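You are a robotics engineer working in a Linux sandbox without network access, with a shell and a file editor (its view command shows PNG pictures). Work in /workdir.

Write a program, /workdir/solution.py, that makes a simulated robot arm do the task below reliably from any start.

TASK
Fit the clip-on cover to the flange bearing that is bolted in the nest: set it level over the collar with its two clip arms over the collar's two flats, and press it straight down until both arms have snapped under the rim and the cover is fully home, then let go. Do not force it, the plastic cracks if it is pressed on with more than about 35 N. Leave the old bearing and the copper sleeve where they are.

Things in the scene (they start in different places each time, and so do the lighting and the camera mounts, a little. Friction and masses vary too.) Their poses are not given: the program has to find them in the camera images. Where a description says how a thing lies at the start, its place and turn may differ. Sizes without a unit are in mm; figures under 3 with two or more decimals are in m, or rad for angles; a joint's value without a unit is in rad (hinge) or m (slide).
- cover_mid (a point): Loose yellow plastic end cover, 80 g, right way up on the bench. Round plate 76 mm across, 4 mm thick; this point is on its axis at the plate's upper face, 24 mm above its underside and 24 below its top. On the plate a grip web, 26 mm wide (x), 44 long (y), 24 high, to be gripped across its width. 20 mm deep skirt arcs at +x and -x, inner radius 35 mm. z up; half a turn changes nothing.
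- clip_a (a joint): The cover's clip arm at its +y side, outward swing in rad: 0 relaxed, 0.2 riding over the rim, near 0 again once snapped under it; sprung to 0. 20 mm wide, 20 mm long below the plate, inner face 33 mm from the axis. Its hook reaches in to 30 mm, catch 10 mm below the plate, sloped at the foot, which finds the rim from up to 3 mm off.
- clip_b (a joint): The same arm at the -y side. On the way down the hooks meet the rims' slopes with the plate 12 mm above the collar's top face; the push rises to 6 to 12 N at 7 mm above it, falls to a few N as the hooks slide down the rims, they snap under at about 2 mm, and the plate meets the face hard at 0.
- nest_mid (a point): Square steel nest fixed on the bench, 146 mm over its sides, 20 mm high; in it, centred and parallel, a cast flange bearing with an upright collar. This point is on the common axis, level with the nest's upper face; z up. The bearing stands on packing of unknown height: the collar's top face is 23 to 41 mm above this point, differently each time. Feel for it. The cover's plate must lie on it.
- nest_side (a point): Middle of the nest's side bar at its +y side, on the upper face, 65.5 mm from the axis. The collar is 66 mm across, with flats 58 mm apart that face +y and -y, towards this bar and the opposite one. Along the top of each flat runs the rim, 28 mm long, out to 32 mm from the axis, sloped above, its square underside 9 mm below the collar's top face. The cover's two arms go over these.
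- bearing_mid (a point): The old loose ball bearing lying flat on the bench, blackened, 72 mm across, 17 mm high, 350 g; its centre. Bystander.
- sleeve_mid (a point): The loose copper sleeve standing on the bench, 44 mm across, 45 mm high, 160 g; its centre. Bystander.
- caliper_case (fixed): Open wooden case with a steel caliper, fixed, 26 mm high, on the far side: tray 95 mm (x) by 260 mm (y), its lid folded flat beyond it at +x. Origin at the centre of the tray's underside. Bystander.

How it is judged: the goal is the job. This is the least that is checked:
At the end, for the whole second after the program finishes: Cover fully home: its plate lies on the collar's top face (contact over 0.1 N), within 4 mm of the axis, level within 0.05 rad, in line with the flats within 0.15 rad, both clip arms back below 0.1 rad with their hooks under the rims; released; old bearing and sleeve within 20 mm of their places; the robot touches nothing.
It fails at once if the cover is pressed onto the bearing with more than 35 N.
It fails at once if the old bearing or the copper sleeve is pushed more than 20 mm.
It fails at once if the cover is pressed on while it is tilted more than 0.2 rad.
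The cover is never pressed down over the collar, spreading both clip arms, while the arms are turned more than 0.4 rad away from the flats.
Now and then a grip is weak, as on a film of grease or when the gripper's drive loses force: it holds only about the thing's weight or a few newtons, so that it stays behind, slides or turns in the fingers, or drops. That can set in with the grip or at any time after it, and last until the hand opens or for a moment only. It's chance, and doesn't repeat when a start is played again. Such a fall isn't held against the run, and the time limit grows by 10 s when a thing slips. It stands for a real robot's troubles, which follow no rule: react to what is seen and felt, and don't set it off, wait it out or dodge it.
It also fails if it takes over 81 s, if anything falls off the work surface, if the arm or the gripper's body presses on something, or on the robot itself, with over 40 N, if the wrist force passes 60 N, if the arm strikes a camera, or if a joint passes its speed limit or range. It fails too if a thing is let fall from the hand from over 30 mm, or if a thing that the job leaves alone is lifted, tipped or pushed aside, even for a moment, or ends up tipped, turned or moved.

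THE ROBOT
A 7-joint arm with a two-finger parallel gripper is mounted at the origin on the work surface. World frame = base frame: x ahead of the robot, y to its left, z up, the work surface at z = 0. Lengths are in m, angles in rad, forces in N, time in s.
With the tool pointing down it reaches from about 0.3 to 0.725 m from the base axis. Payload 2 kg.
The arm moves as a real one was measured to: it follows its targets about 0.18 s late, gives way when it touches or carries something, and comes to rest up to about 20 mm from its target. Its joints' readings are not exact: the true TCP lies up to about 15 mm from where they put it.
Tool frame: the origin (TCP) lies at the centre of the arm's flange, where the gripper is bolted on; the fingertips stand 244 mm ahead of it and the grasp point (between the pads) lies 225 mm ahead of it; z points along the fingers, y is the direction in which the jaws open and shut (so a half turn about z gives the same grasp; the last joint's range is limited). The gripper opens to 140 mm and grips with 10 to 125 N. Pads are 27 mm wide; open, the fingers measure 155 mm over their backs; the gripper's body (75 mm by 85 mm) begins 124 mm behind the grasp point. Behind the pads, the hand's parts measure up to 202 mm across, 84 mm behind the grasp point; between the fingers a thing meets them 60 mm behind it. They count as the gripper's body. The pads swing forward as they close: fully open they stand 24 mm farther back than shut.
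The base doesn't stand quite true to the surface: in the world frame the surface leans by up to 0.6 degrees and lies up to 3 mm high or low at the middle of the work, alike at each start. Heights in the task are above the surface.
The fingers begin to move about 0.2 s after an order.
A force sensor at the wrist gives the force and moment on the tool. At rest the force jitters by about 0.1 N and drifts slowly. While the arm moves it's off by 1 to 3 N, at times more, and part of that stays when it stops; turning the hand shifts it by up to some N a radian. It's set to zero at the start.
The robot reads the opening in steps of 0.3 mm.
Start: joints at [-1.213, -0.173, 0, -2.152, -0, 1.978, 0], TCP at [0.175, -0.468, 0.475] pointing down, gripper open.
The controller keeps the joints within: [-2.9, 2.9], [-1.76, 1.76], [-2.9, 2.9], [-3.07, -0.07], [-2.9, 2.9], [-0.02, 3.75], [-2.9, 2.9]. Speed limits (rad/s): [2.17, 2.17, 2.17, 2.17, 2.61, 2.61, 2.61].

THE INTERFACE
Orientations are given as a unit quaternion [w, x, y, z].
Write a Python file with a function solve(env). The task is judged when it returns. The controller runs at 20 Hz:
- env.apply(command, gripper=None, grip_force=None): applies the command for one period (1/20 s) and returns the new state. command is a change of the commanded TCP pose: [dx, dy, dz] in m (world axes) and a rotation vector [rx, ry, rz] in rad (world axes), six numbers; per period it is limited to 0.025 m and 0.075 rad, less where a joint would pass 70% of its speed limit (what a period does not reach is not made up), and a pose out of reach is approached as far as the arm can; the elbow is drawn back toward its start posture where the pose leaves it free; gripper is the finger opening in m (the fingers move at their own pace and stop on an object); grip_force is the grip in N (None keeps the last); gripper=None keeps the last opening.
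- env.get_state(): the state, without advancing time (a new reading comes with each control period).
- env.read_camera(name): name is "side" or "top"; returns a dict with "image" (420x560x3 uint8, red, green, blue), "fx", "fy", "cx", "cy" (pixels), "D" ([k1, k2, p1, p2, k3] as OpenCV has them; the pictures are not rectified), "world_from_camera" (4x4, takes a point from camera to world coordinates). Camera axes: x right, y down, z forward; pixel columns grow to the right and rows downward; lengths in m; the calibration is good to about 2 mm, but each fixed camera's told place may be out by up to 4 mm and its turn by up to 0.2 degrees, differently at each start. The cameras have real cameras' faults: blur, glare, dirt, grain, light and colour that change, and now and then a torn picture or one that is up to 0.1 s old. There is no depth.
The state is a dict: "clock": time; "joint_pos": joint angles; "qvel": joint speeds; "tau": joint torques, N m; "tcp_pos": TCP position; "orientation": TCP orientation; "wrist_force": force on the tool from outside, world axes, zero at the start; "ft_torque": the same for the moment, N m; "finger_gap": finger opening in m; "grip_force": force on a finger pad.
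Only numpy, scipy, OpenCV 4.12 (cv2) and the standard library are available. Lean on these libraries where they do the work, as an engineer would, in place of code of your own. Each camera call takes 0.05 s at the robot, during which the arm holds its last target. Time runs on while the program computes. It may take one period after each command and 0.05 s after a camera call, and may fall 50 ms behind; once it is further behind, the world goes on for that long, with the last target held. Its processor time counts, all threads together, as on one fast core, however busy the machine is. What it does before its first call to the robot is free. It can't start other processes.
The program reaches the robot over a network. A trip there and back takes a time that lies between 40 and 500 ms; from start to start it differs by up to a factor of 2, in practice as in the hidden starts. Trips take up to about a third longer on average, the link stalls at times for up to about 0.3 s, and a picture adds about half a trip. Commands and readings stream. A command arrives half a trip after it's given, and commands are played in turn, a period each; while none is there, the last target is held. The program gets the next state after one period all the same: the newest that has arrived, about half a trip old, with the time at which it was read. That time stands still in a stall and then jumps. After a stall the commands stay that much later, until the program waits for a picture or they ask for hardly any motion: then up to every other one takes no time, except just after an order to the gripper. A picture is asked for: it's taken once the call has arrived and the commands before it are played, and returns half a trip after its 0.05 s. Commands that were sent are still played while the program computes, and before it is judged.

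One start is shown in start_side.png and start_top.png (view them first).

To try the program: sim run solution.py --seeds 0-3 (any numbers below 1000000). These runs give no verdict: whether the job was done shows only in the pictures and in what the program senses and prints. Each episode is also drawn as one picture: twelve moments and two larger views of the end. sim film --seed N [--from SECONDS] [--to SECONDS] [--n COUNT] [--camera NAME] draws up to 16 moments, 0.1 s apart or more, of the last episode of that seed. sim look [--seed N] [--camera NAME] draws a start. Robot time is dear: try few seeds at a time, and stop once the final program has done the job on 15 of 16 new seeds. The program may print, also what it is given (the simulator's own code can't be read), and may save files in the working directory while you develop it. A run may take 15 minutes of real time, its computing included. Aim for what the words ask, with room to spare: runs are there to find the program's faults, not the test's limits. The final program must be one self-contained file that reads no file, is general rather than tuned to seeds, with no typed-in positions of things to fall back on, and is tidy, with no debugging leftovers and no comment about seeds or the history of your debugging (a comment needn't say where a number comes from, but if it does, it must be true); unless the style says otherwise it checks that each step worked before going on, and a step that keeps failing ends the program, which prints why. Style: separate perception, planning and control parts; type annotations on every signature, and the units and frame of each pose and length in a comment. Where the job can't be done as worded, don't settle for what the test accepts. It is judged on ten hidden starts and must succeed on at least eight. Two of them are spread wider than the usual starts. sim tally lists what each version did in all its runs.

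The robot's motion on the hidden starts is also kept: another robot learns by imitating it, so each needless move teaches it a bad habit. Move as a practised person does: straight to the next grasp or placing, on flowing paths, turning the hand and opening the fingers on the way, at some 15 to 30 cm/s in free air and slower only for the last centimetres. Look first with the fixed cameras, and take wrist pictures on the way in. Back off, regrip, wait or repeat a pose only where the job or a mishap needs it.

```bash
cd /workdir; ls -la; sim --help; nproc; python3 -V
```

View /workdir/start_side.png

View /workdir/start_top.png

```text
total 760
drwxr-xr-x  3 agent agent   4096 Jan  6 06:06 .
drwxr-xr-x 23 root  root    4096 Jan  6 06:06 ..
drwxr-xr-x  2 agent agent   4096 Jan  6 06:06 pics
-rw-r--r--  1 agent agent 264189 Jan  1  1970 start_side.png
-rw-r--r--  1 agent agent 495850 Jan  1  1970 start_top.png
usage: sim [-h] {run,look,film,tally} ...

positional arguments:
  {run,look,film,tally}

options:
  -h, --help            show this help message and exit
4
Python 3.13.15
```

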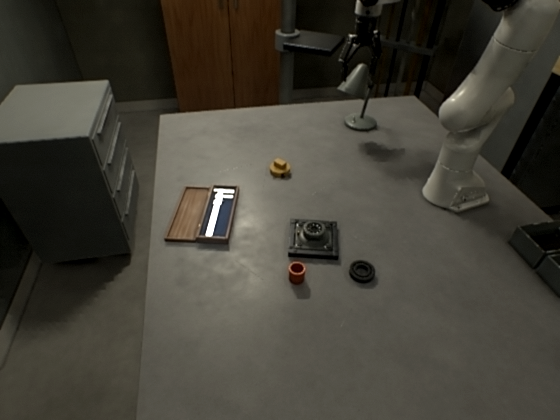

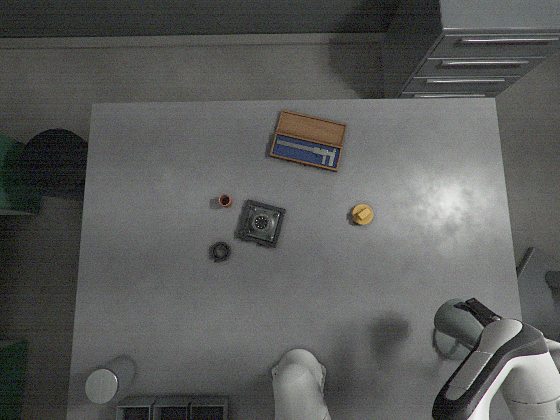

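```bash
cd /workdir; ls pics; for c in run look film tally; do sim $c --help; done; python3 -c "import cv2,scipy,numpy;print(cv2.__version__,scipy.__version__,numpy.__version__)"; python3 -c "import matplotlib; print('mpl')"; pip list 2>/dev/null
python3 -c "
import cv2
a=cv2.imread('start_top.png');b=cv2.imread('start_side.png')
import numpy as np
A=cv2.resize(a[180:280,200:390],None,fx=7,fy=7,interpolation=cv2.INTER_CUBIC);B=cv2.resize(b[150:290,230:420],None,fx=7,fy=7,interpolation=cv2.INTER_CUBIC)
cv2.imwrite('/tmp/z.png',np.vstack([A,B]))"
```

View /tmp/z.png

```text
usage: sim run [-h] [--seeds SEEDS] [--film] program

positional arguments:
  program

options:
  -h, --help     show this help message and exit
  --seeds SEEDS
  --film
usage: sim look [-h] [--seed SEED] [--camera CAMERA]

options:
  -h, --help       show this help message and exit
  --seed SEED
  --camera CAMERA
usage: sim film [-h] [--seed SEED] [--from START] [--to STOP] [--n N]
                [--camera CAMERA]

options:
  -h, --help       show this help message and exit
  --seed SEED
  --from START
  --to STOP
  --n N
  --camera CAMERA
usage: sim tally [-h] [program]

positional arguments:
  program

options:
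  -h, --help  show this help message and exit
4.12.0 1.16.1 2.3.5
Traceback (most recent call last):
  File "<string>", line 1, in <module>
    import matplotlib; print('mpl')
    ^^^^^^^^^^^^^^^^^
ModuleNotFoundError: No module named 'matplotlib'
```

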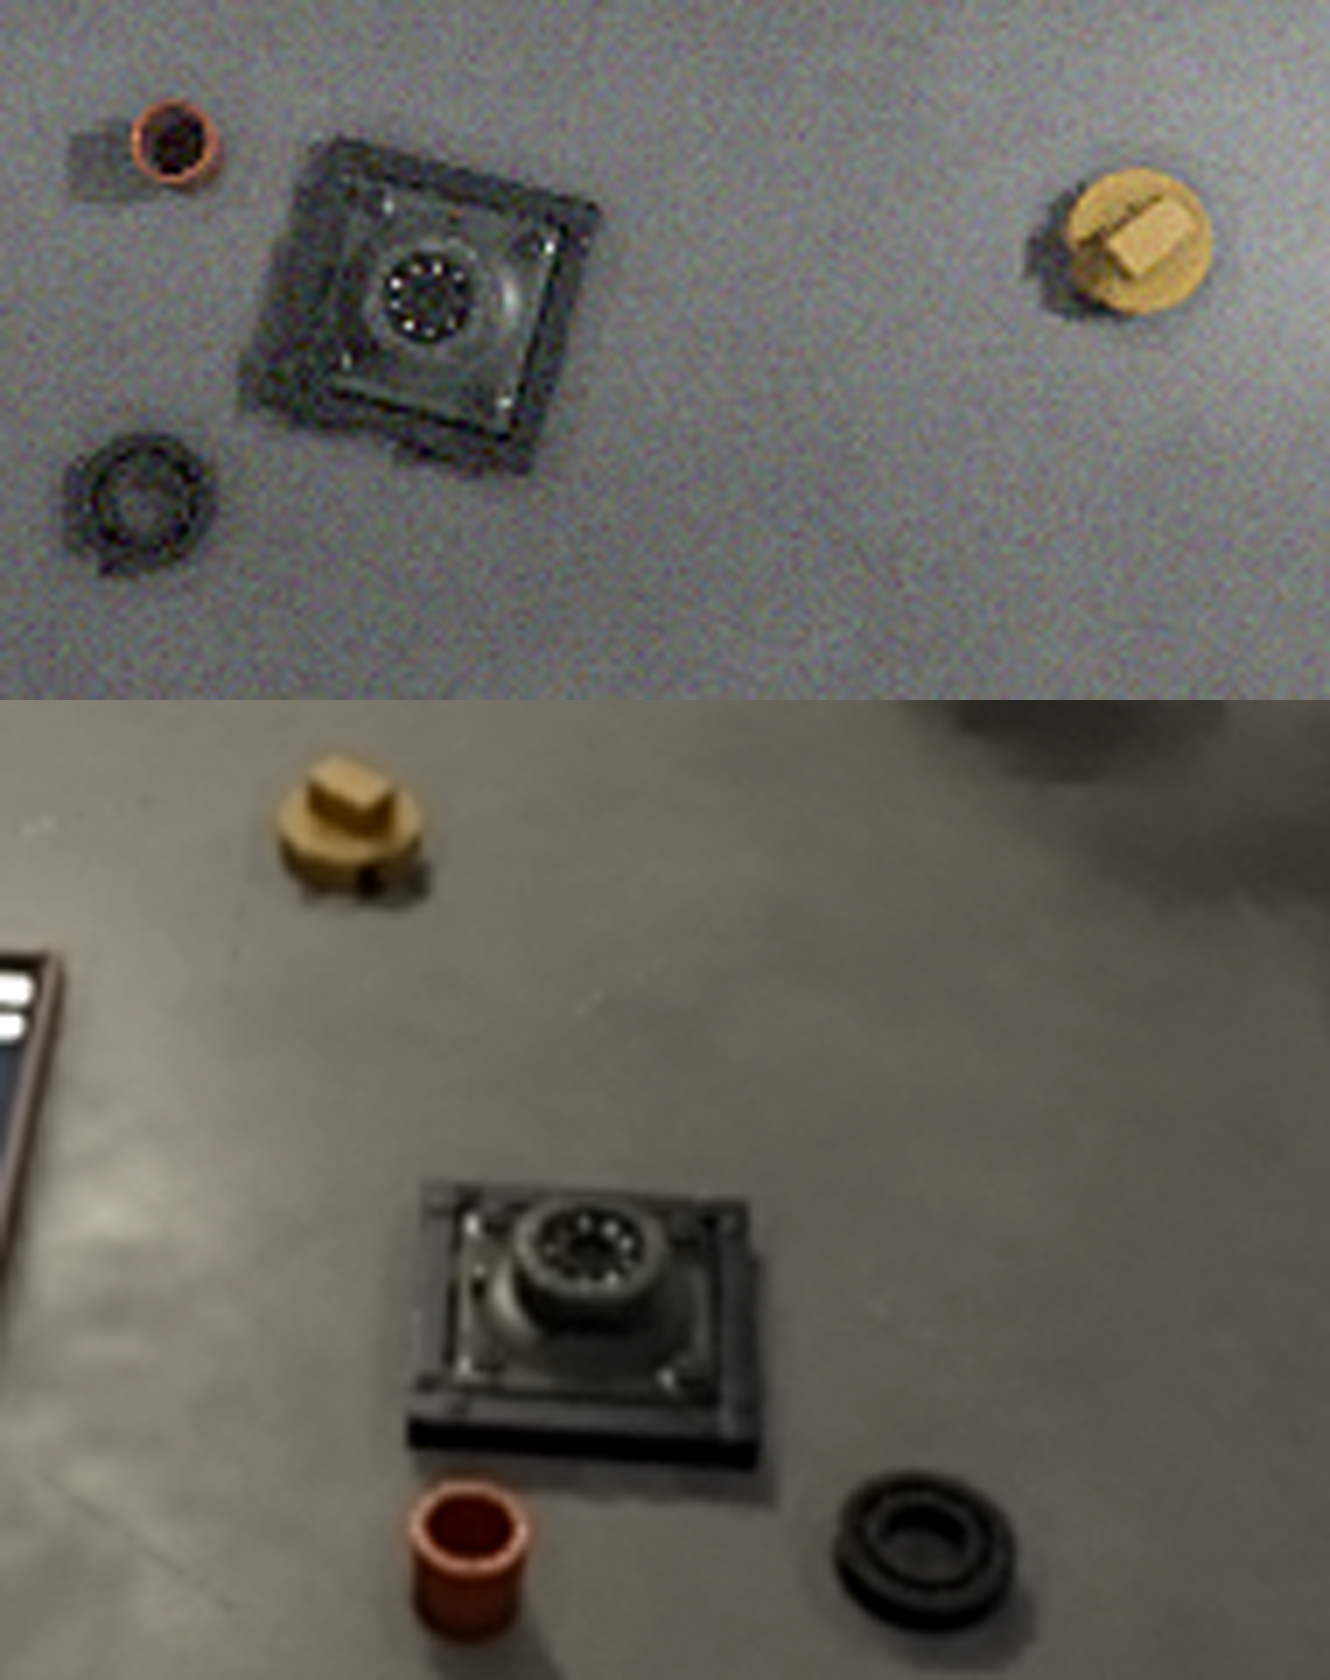

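```bash
cd /workdir; mkdir -p dev data; cat > dev/grab.py <<'E'
import numpy as np, pickle, time, os
def solve(env):
    s=env.get_state(); print(s)
    out={'side':[],'top':[]}
    for i in range(8):
        for n in out:
            out[n].append(env.read_camera(n))
        print(env.get_state()['clock'],end=' ')
    k=len([f for f in os.listdir('data') if f.startswith('g')])
    pickle.dump(out,open('data/g%d_%d.pkl'%(k,int(time.time()*1000)%100000),'wb'))
    for n in out: print({k:v for k,v in out[n][0].items() if k!='image'})
E
time sim run dev/grab.py --seeds 0-3; ls -la data pics; sim look --seed 5; ls pics
```

```text
seed 0: ran (9.42 s)
  peaks (forces smoothed over 0.04 s; joint_speed as a share of its limit): {'wrist_N': 0.05, 'joint_speed': 0.0}
  printed:
    {'clock': 0.0, 'joint_pos': array([-1.21300156e+00, -1.73714562e-01,  2.87903043e-06, -2.15545345e+00,
           -1.16946548e-07,  1.97836234e+00,  2.81033379e-06]), 'qvel': array([-0.00302149, -0.00172285, -0.00259739, -0.00070216,  0.00139778,
            0.00396943,  0.00054754]), 'tau': array([-2.55357701e-01, -2.58300062e+01, -4.97507751e-01,  2.44033145e+01,
            6.46273969e-01,  2.70836667e+00,  1.86090702e-02]), 'tcp_pos': array([ 0.17484876, -0.46764679,  0.47347459]), 'orientation': array([-0.00096205,  0.82164644, -0.56999499, -0.00138734]), 'wrist_force': array([0., 0., 0.]), 'ft_torque': array([-0.00159525, -0.00103186, -0.0023995 ]), 'grip_force': 0.0, 'finger_gap': 0.14005800000000002}
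    0.8667 1.8833 2.9 3.9083 4.925 5.9417 6.9583 7.975 {'fx': 370.055, 'fy': 370.055, 'cx': 279.5, 'cy': 209.5, 'D': array([-0.05,  0.06,  0.  ,  0.  ,  0.  ]), 'world_from_camera': array([[-0.98025606,  0.12726504, -0.15133295,  0.7588671 ],
           [ 0.19763121,  0.65505918, -0.72927319,  0.85613165],
           [ 0.00632106, -0.74478258, -0.66727727,  0.80663426],
           [ 0.        ,  0.        ,  0.        ,  1.        ]])}
    {'fx': 320.88875, 'fy': 320.94125, 'cx': 280.62, 'cy': 202.71, 'D': array([-3.283e-02,  3.659e-02, -2.300e-04,  3.000e-05, -1.260e-02]), 'world_from_camera': array([[-5.89478745e-03, -9.85400332e-01,  1.70151221e-01,
             3.89403193e-01],
           [-9.99982194e-01,  5.96682457e-03, -8.79898068e-05,
             2.28146596e-02],
           [-9.28557300e-04, -1.70148710e-01, -9.85417959e-01,
             1.16954933e+00],
           [ 0.00000000e+00,  0.00000000e+00,  0.00000000e+00,
             1.00000000e+00]])}
seed 1: ran (10.25 s)
  peaks (forces smoothed over 0.04 s; joint_speed as a share of its limit): {'wrist_N': 0.05, 'joint_speed': 0.0}
  printed:
    {'clock': 0.0, 'joint_pos': array([-1.21299976e+00, -1.73712917e-01,  3.75726508e-07, -2.15545523e+00,
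            3.90122321e-07,  1.97836709e+00, -7.37638785e-07]), 'qvel': array([-0.00260086, -0.0006546 ,  0.00289052,  0.00178626,  0.00175886,
            0.00178603,  0.00137163]), 'tau': array([-2.54251753e-01, -2.58217769e+01, -4.93551626e-01,  2.44131106e+01,
            6.53604527e-01,  2.71152730e+00,  1.84802215e-02]), 'tcp_pos': array([ 0.17484856, -0.4676473 ,  0.47347334]), 'orientation': array([-0.00096205,  0.8216472 , -0.56999389, -0.00138654]), 'wrist_force': array([0., 0., 0.]), 'ft_torque': array([ 0.00236785, -0.00541754,  0.00160283]), 'grip_force': 0.0, 'finger_gap': 0.14005800000000002}
    0.95 2.0667 3.1917 4.3083 5.425 6.5417 7.6667 8.7833 {'fx': 370.055, 'fy': 370.055, 'cx': 279.5, 'cy': 209.5, 'D': array([-0.05,  0.06,  0.  ,  0.  ,  0.  ]), 'world_from_camera': array([[-0.97309155,  0.17275195, -0.15247821,  0.7578781 ],
           [ 0.22896695,  0.65078926, -0.72391124,  0.87096411],
           [-0.02582589, -0.73934438, -0.67283201,  0.82192129],
           [ 0.        ,  0.        ,  0.        ,  1.        ]])}
    {'fx': 320.88875, 'fy': 320.94125, 'cx': 280.62, 'cy': 202.71, 'D': array([-3.283e-02,  3.659e-02, -2.300e-04,  3.000e-05, -1.260e-02]), 'world_from_camera': array([[-2.02860483e-02, -9.83907248e-01,  1.77524655e-01,
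             3.73266451e-01],
           [-9.99783106e-01,  2.08005894e-02,  1.03761519e-03,
             3.22477690e-02],
           [-4.71353457e-03, -1.77465102e-01, -9.84115806e-01,
             1.19272729e+00],
           [ 0.00000000e+00,  0.00000000e+00,  0.00000000e+00,
             1.00000000e+00]])}
seed 2: ran (10.07 s)
  peaks (forces smoothed over 0.04 s; joint_speed as a share of its limit): {'wrist_N': 0.05, 'joint_speed': 0.0}
  printed:
    {'clock': 0.0, 'joint_pos': array([-1.21299735e+00, -1.73712856e-01,  1.53020568e-06, -2.15545361e+00,
           -1.56280781e-06,  1.97836853e+00,  4.58629386e-07]), 'qvel': array([ 0.00164806,  0.00049307,  0.00150864, -0.00279919,  0.00140377,
            0.00031833,  0.00048247]), 'tau': array([-2.55506161e-01, -2.58293305e+01, -5.05850968e-01,  2.44032247e+01,
            6.48528474e-01,  2.70892518e+00,  9.70777970e-03]), 'tcp_pos': array([ 0.1748503 , -0.46764714,  0.4734742 ]), 'orientation': array([-0.00096038,  0.82164809, -0.5699926 , -0.00138588]), 'wrist_force': array([0., 0., 0.]), 'ft_torque': array([ 0.00059634,  0.00311112, -0.00169443]), 'grip_force': 0.0, 'finger_gap': 0.14005800000000002}
    0.9333 2.025 3.1167 4.2167 5.3083 6.4083 7.5083 8.6 {'fx': 370.055, 'fy': 370.055, 'cx': 279.5, 'cy': 209.5, 'D': array([-0.05,  0.06,  0.  ,  0.  ,  0.  ]), 'world_from_camera': array([[-0.98261887,  0.12854297, -0.13392857,  0.75417643],
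           [ 0.18559063,  0.6645774 , -0.72380453,  0.87274492],
           [-0.00403408, -0.73607987, -0.67688267,  0.84374021],
           [ 0.        ,  0.        ,  0.        ,  1.        ]])}
    {'fx': 320.88875, 'fy': 320.94125, 'cx': 280.62, 'cy': 202.71, 'D': array([-3.283e-02,  3.659e-02, -2.300e-04,  3.000e-05, -1.260e-02]), 'world_from_camera': array([[ 0.0120856 , -0.98495656,  0.17237899,  0.38273625],
           [-0.99960961, -0.01624385, -0.0227325 ,  0.0496654 ],
           [ 0.02519063, -0.17203695, -0.98476836,  1.19750917],
           [ 0.        ,  0.        ,  0.        ,  1.        ]])}
seed 3: ran (7.62 s)
  peaks (forces smoothed over 0.04 s; joint_speed as a share of its limit): {'wrist_N': 0.05, 'joint_speed': 0.0}
  printed:
    {'clock': 0.0, 'joint_pos': array([-1.21299909e+00, -1.73713179e-01, -2.62641749e-07, -2.15545382e+00,
            2.80601820e-06,  1.97836614e+00,  1.02464778e-06]), 'qvel': array([ 1.46591972e-04,  1.06076935e-03, -7.82815040e-04, -2.12945672e-03,
            1.01806456e-05, -2.14754878e-03,  1.07360553e-04]), 'tau': array([-2.47151275e-01, -2.58258163e+01, -5.01554540e-01,  2.43957093e+01,
            6.48314527e-01,  2.71370168e+00,  2.01977119e-02]), 'tcp_pos': array([ 0.17484876, -0.46764736,  0.47347405]), 'orientation': array([-0.0009628 ,  0.82164644, -0.56999499, -0.00138558]), 'wrist_force': array([0., 0., 0.]), 'ft_torque': array([-0.00157591, -0.0021908 , -0.00335011]), 'grip_force': 0.0, 'finger_gap': 0.14005800000000002}
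    0.675 1.4667 2.2583 3.05 3.8333 4.625 5.4167 6.2083 {'fx': 370.055, 'fy': 370.055, 'cx': 279.5, 'cy': 209.5, 'D': array([-0.05,  0.06,  0.  ,  0.  ,  0.  ]), 'world_from_camera': array([[-0.98093781,  0.12763416, -0.14652824,  0.73846108],
           [ 0.19430899,  0.63556077, -0.74719912,  0.87806964],
           [-0.00224053, -0.76142763, -0.64824605,  0.80625939],
           [ 0.        ,  0.        ,  0.        ,  1.        ]])}
    {'fx': 320.88875, 'fy': 320.94125, 'cx': 280.62, 'cy': 202.71, 'D': array([-3.283e-02,  3.659e-02, -2.300e-04,  3.000e-05, -1.260e-02]), 'world_from_camera': array([[ 0.02323847, -0.98930302,  0.1440122 ,  0.39705803],
           [-0.99967156, -0.02143793,  0.01404201,  0.0335445 ],
           [-0.01080448, -0.14429121, -0.98947628,  1.19670648],
           [ 0.        ,  0.        ,  0.        ,  1.        ]])}
4 run
data:
total 44136
drwxr-xr-x 2 agent agent     4096 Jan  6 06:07 .
drwxr-xr-x 5 agent agent     4096 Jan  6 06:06 ..
-rw-r--r-- 1 agent agent 11295129 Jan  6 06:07 g0_53266.pkl
-rw-r--r-- 1 agent agent 11295129 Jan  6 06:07 g1_57759.pkl
-rw-r--r-- 1 agent agent 11295129 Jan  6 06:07 g2_58150.pkl
-rw-r--r-- 1 agent agent 11295129 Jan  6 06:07 g3_60264.pkl

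pics:
total 8
drwxr-xr-x 2 agent agent 4096 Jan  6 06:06 .
drwxr-xr-x 5 agent agent 4096 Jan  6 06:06 ..
picture: /workdir/pics/look_1.png
look_1.png

real	0m43.544s
user	0m0.065s
sys	0m0.024s
```

```bash
cd /workdir; cat > dev/v.py <<'E'
import pickle,glob,cv2,numpy as np
rows=[];full=[]
for f in sorted(glob.glob('data/g*.pkl')):
    d=pickle.load(open(f,'rb'))
    full.append(np.hstack([np.median([x['image'] for x in d[n]],0)[...,::-1].astype(np.uint8) for n in('side','top')]))
cv2.imwrite('/tmp/f.png',np.vstack(full))
E
python3 dev/v.py
```

View /tmp/f.png

View /workdir/pics/look_1.png

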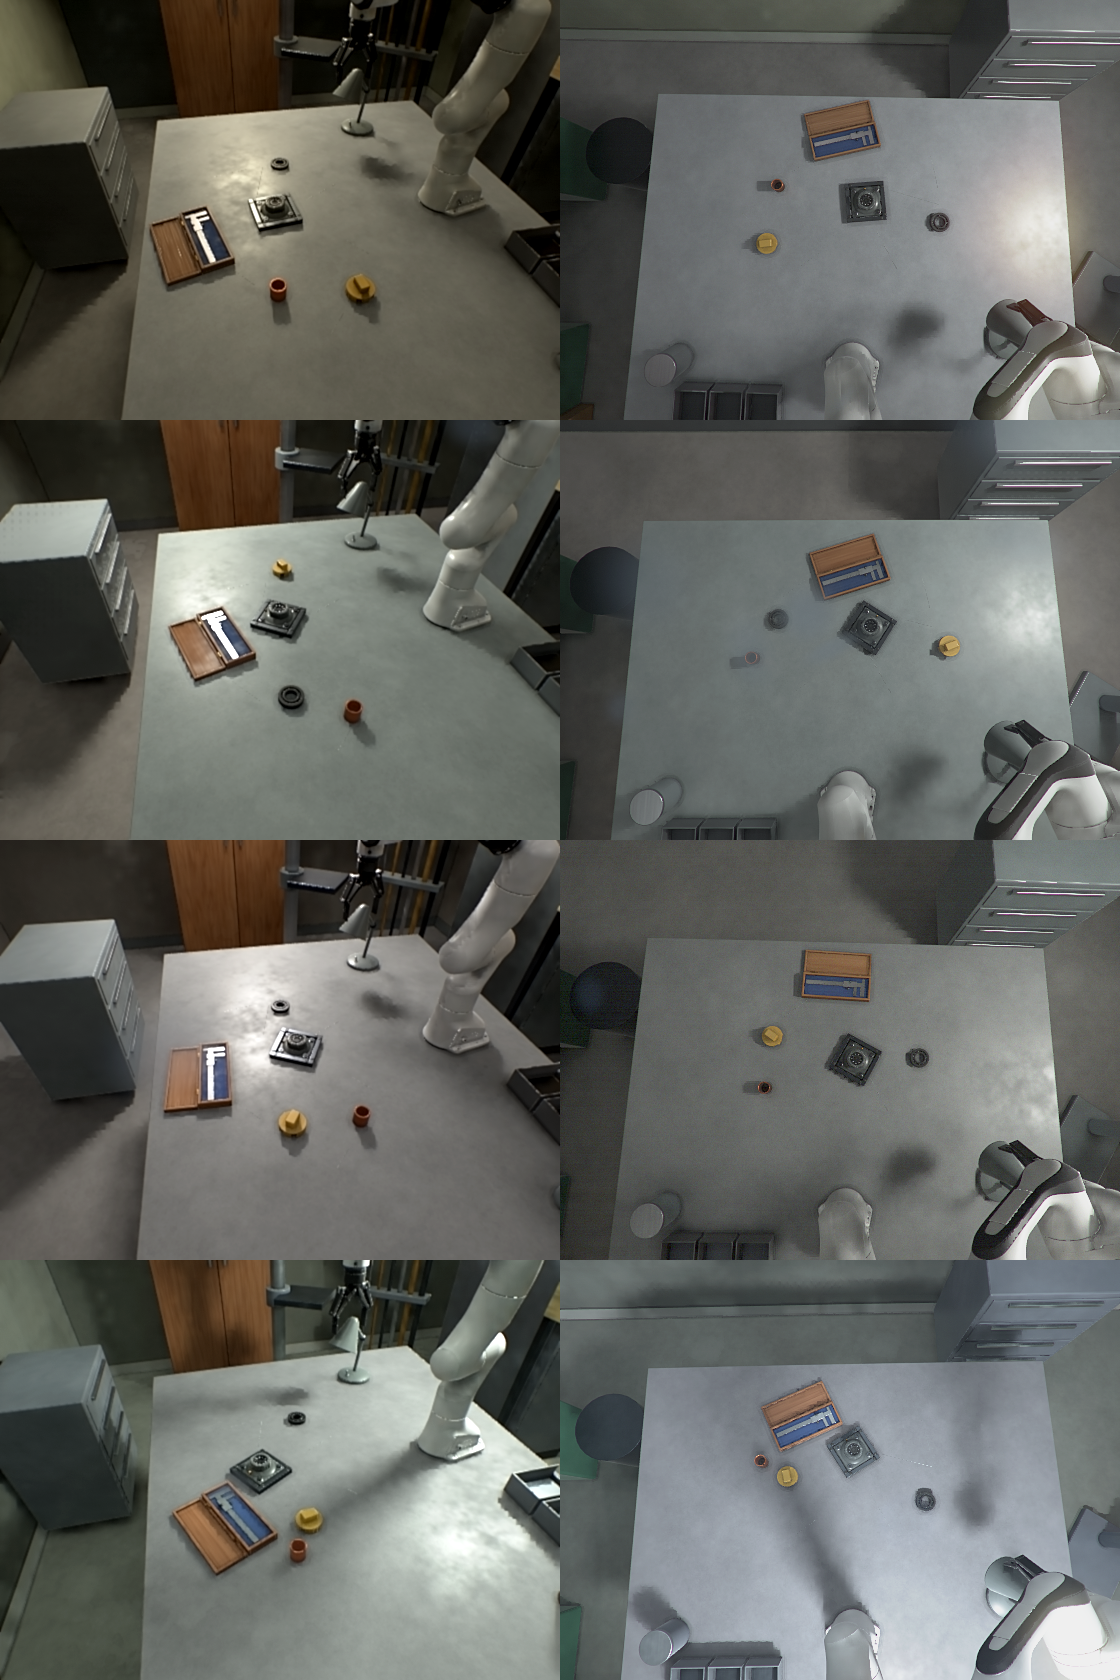

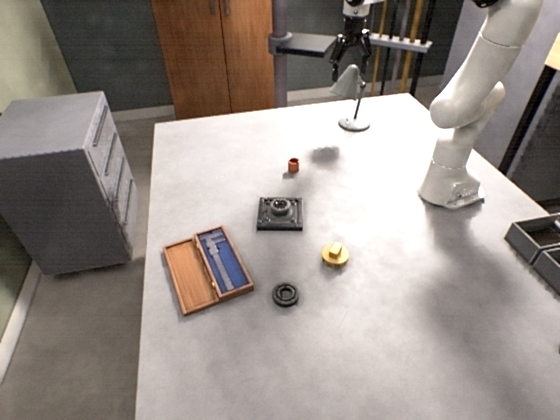

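```bash
cd /workdir; cat > dev/v.py <<'E'
import pickle,glob,cv2,numpy as np
P=[((275,212),(303,201),(360,289),(207,243)),((278,198),(309,207),(282,148),(389,226)),((296,207),(296,219),(292,283),(212,196)),((261,211),(292,190),(309,260),(227,216))]
rows=[];rows2=[]
for f,p in zip(sorted(glob.glob('data/g*.pkl')),P):
    d=pickle.load(open(f,'rb'))
    r=[];r2=[]
    for n,c,c2 in zip(('side','top'),p,p[2:]):
        m=np.mean([x['image'] for x in d[n]],0)[...,::-1].astype(np.float32)
        a=m[c[1]-34:c[1]+34,c[0]-36:c[0]+36]; a=(a/np.percentile(a,97)).clip(0,1)**.7*255
        r.append(cv2.resize(a,None,fx=7,fy=7,interpolation=cv2.INTER_CUBIC))
        for im in (m,d[n][0]['image'][...,::-1].astype(np.float32)):
          a=im[c2[1]-20:c2[1]+20,c2[0]-20:c2[0]+20]
          r2.append(cv2.resize(a,None,fx=8,fy=8,interpolation=cv2.INTER_CUBIC))
    rows.append(np.vstack(r));rows2.append(np.hstack(r2))
cv2.imwrite('/tmp/f.png',np.hstack(rows));cv2.imwrite('/tmp/g.png',np.vstack(rows2))
E
python3 dev/v.py
```

View /tmp/f.png

View /tmp/g.png

```text
[ WARN:0@0.616] global loadsave.cpp:1063 imwrite_ Unsupported depth image for selected encoder is fallbacked to CV_8U.
```

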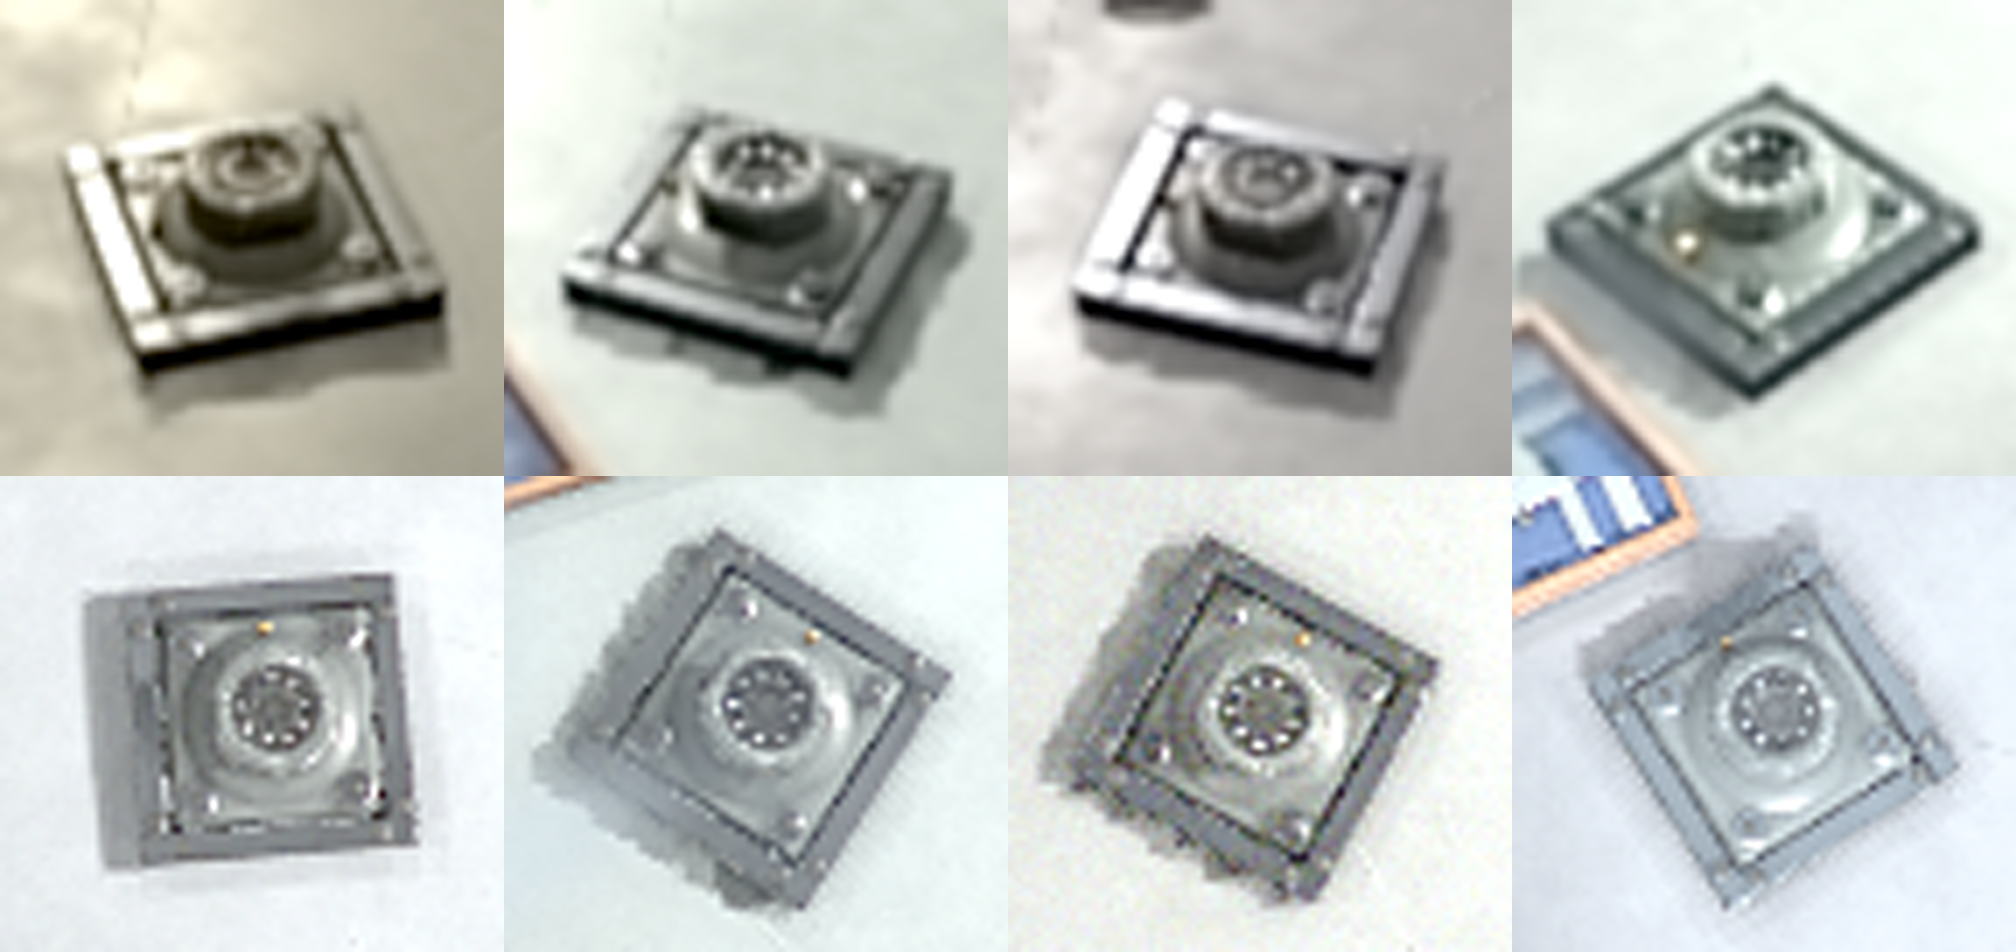

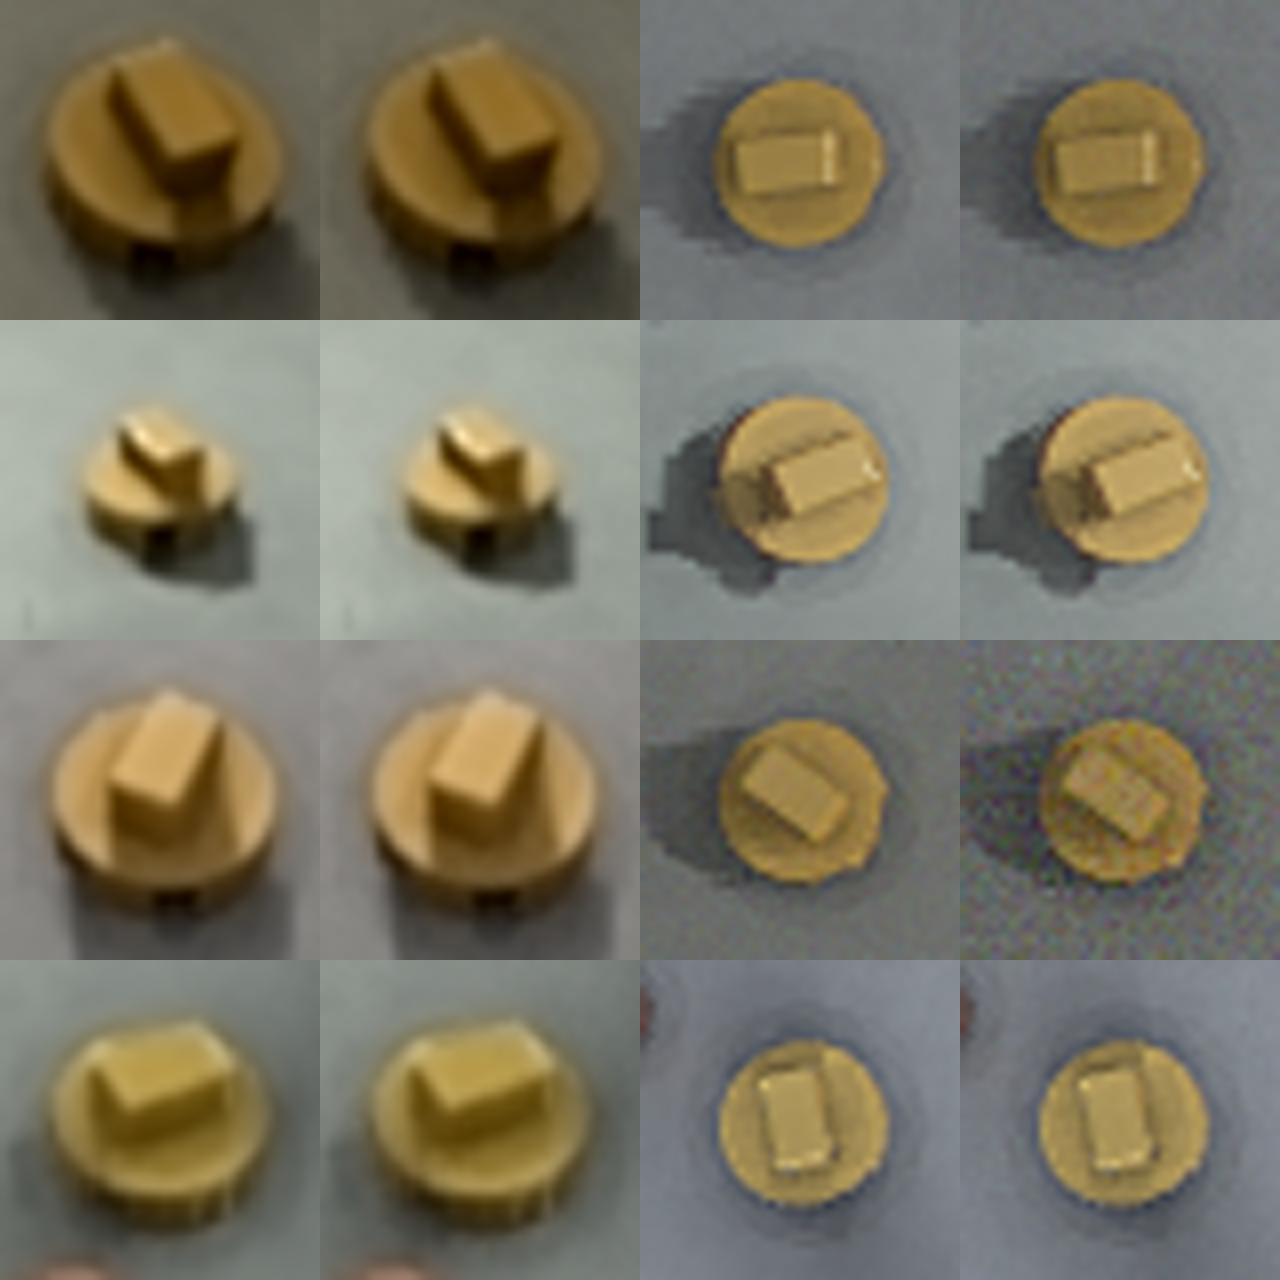

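```bash
cd /workdir; cat > dev/grab.py <<'E'
import pickle, os
def solve(env):
    out={'side':[],'top':[]}
    for i in range(2):
        for n in out:
            out[n].append(env.read_camera(n))
    import hashlib
    h=hashlib.md5(out['top'][0]['world_from_camera'].tobytes()).hexdigest()[:6]
    pickle.dump(out,open('data/h_%s.pkl'%h,'wb')); print(h)
E
sim run dev/grab.py --seeds 4-19 | grep -v -e peaks -e printed | paste - - 
cat > dev/v.py <<'E'
import pickle,glob,cv2,numpy as np
ims=[]
for f in sorted(glob.glob('data/h*.pkl')):
    d=pickle.load(open(f,'rb'))
    a=np.mean([x['image'] for x in d['top']],0)[90:300,150:430,::-1].astype(np.uint8)
    a=cv2.resize(a,None,fx=1.7,fy=1.7,interpolation=cv2.INTER_CUBIC);cv2.putText(a,f[7:13],(3,15),0,.5,(0,0,255));ims.append(a)
cv2.imwrite('/tmp/f.png',np.vstack([np.hstack(ims[i:i+4]) for i in range(0,16,4)]))
E
python3 dev/v.py
```

View /tmp/f.png

```text
seed 4: ran (3.53 s)	    42a22c
seed 5: ran (2.96 s)	    7ecaff
seed 6: ran (3.29 s)	    116262
seed 7: ran (2.86 s)	    fa18ae
seed 8: ran (3.55 s)	    f7e3c9
seed 9: ran (3.2 s)	    3c3d2d
seed 10: ran (2.68 s)	    0fcd5f
seed 11: ran (2.83 s)	    dccbe3
seed 12: ran (2.88 s)	    8caaa9
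seed 13: ran (3.2 s)	    023bba
seed 14: ran (3.24 s)	    a476b9
seed 15: ran (3.26 s)	    48a65f
seed 16: ran (3.45 s)	    cddd4d
seed 17: ran (3.18 s)	    be14d6
seed 18: ran (2.76 s)	    07c56b
seed 19: ran (3.04 s)	    6b080d
16 run
```

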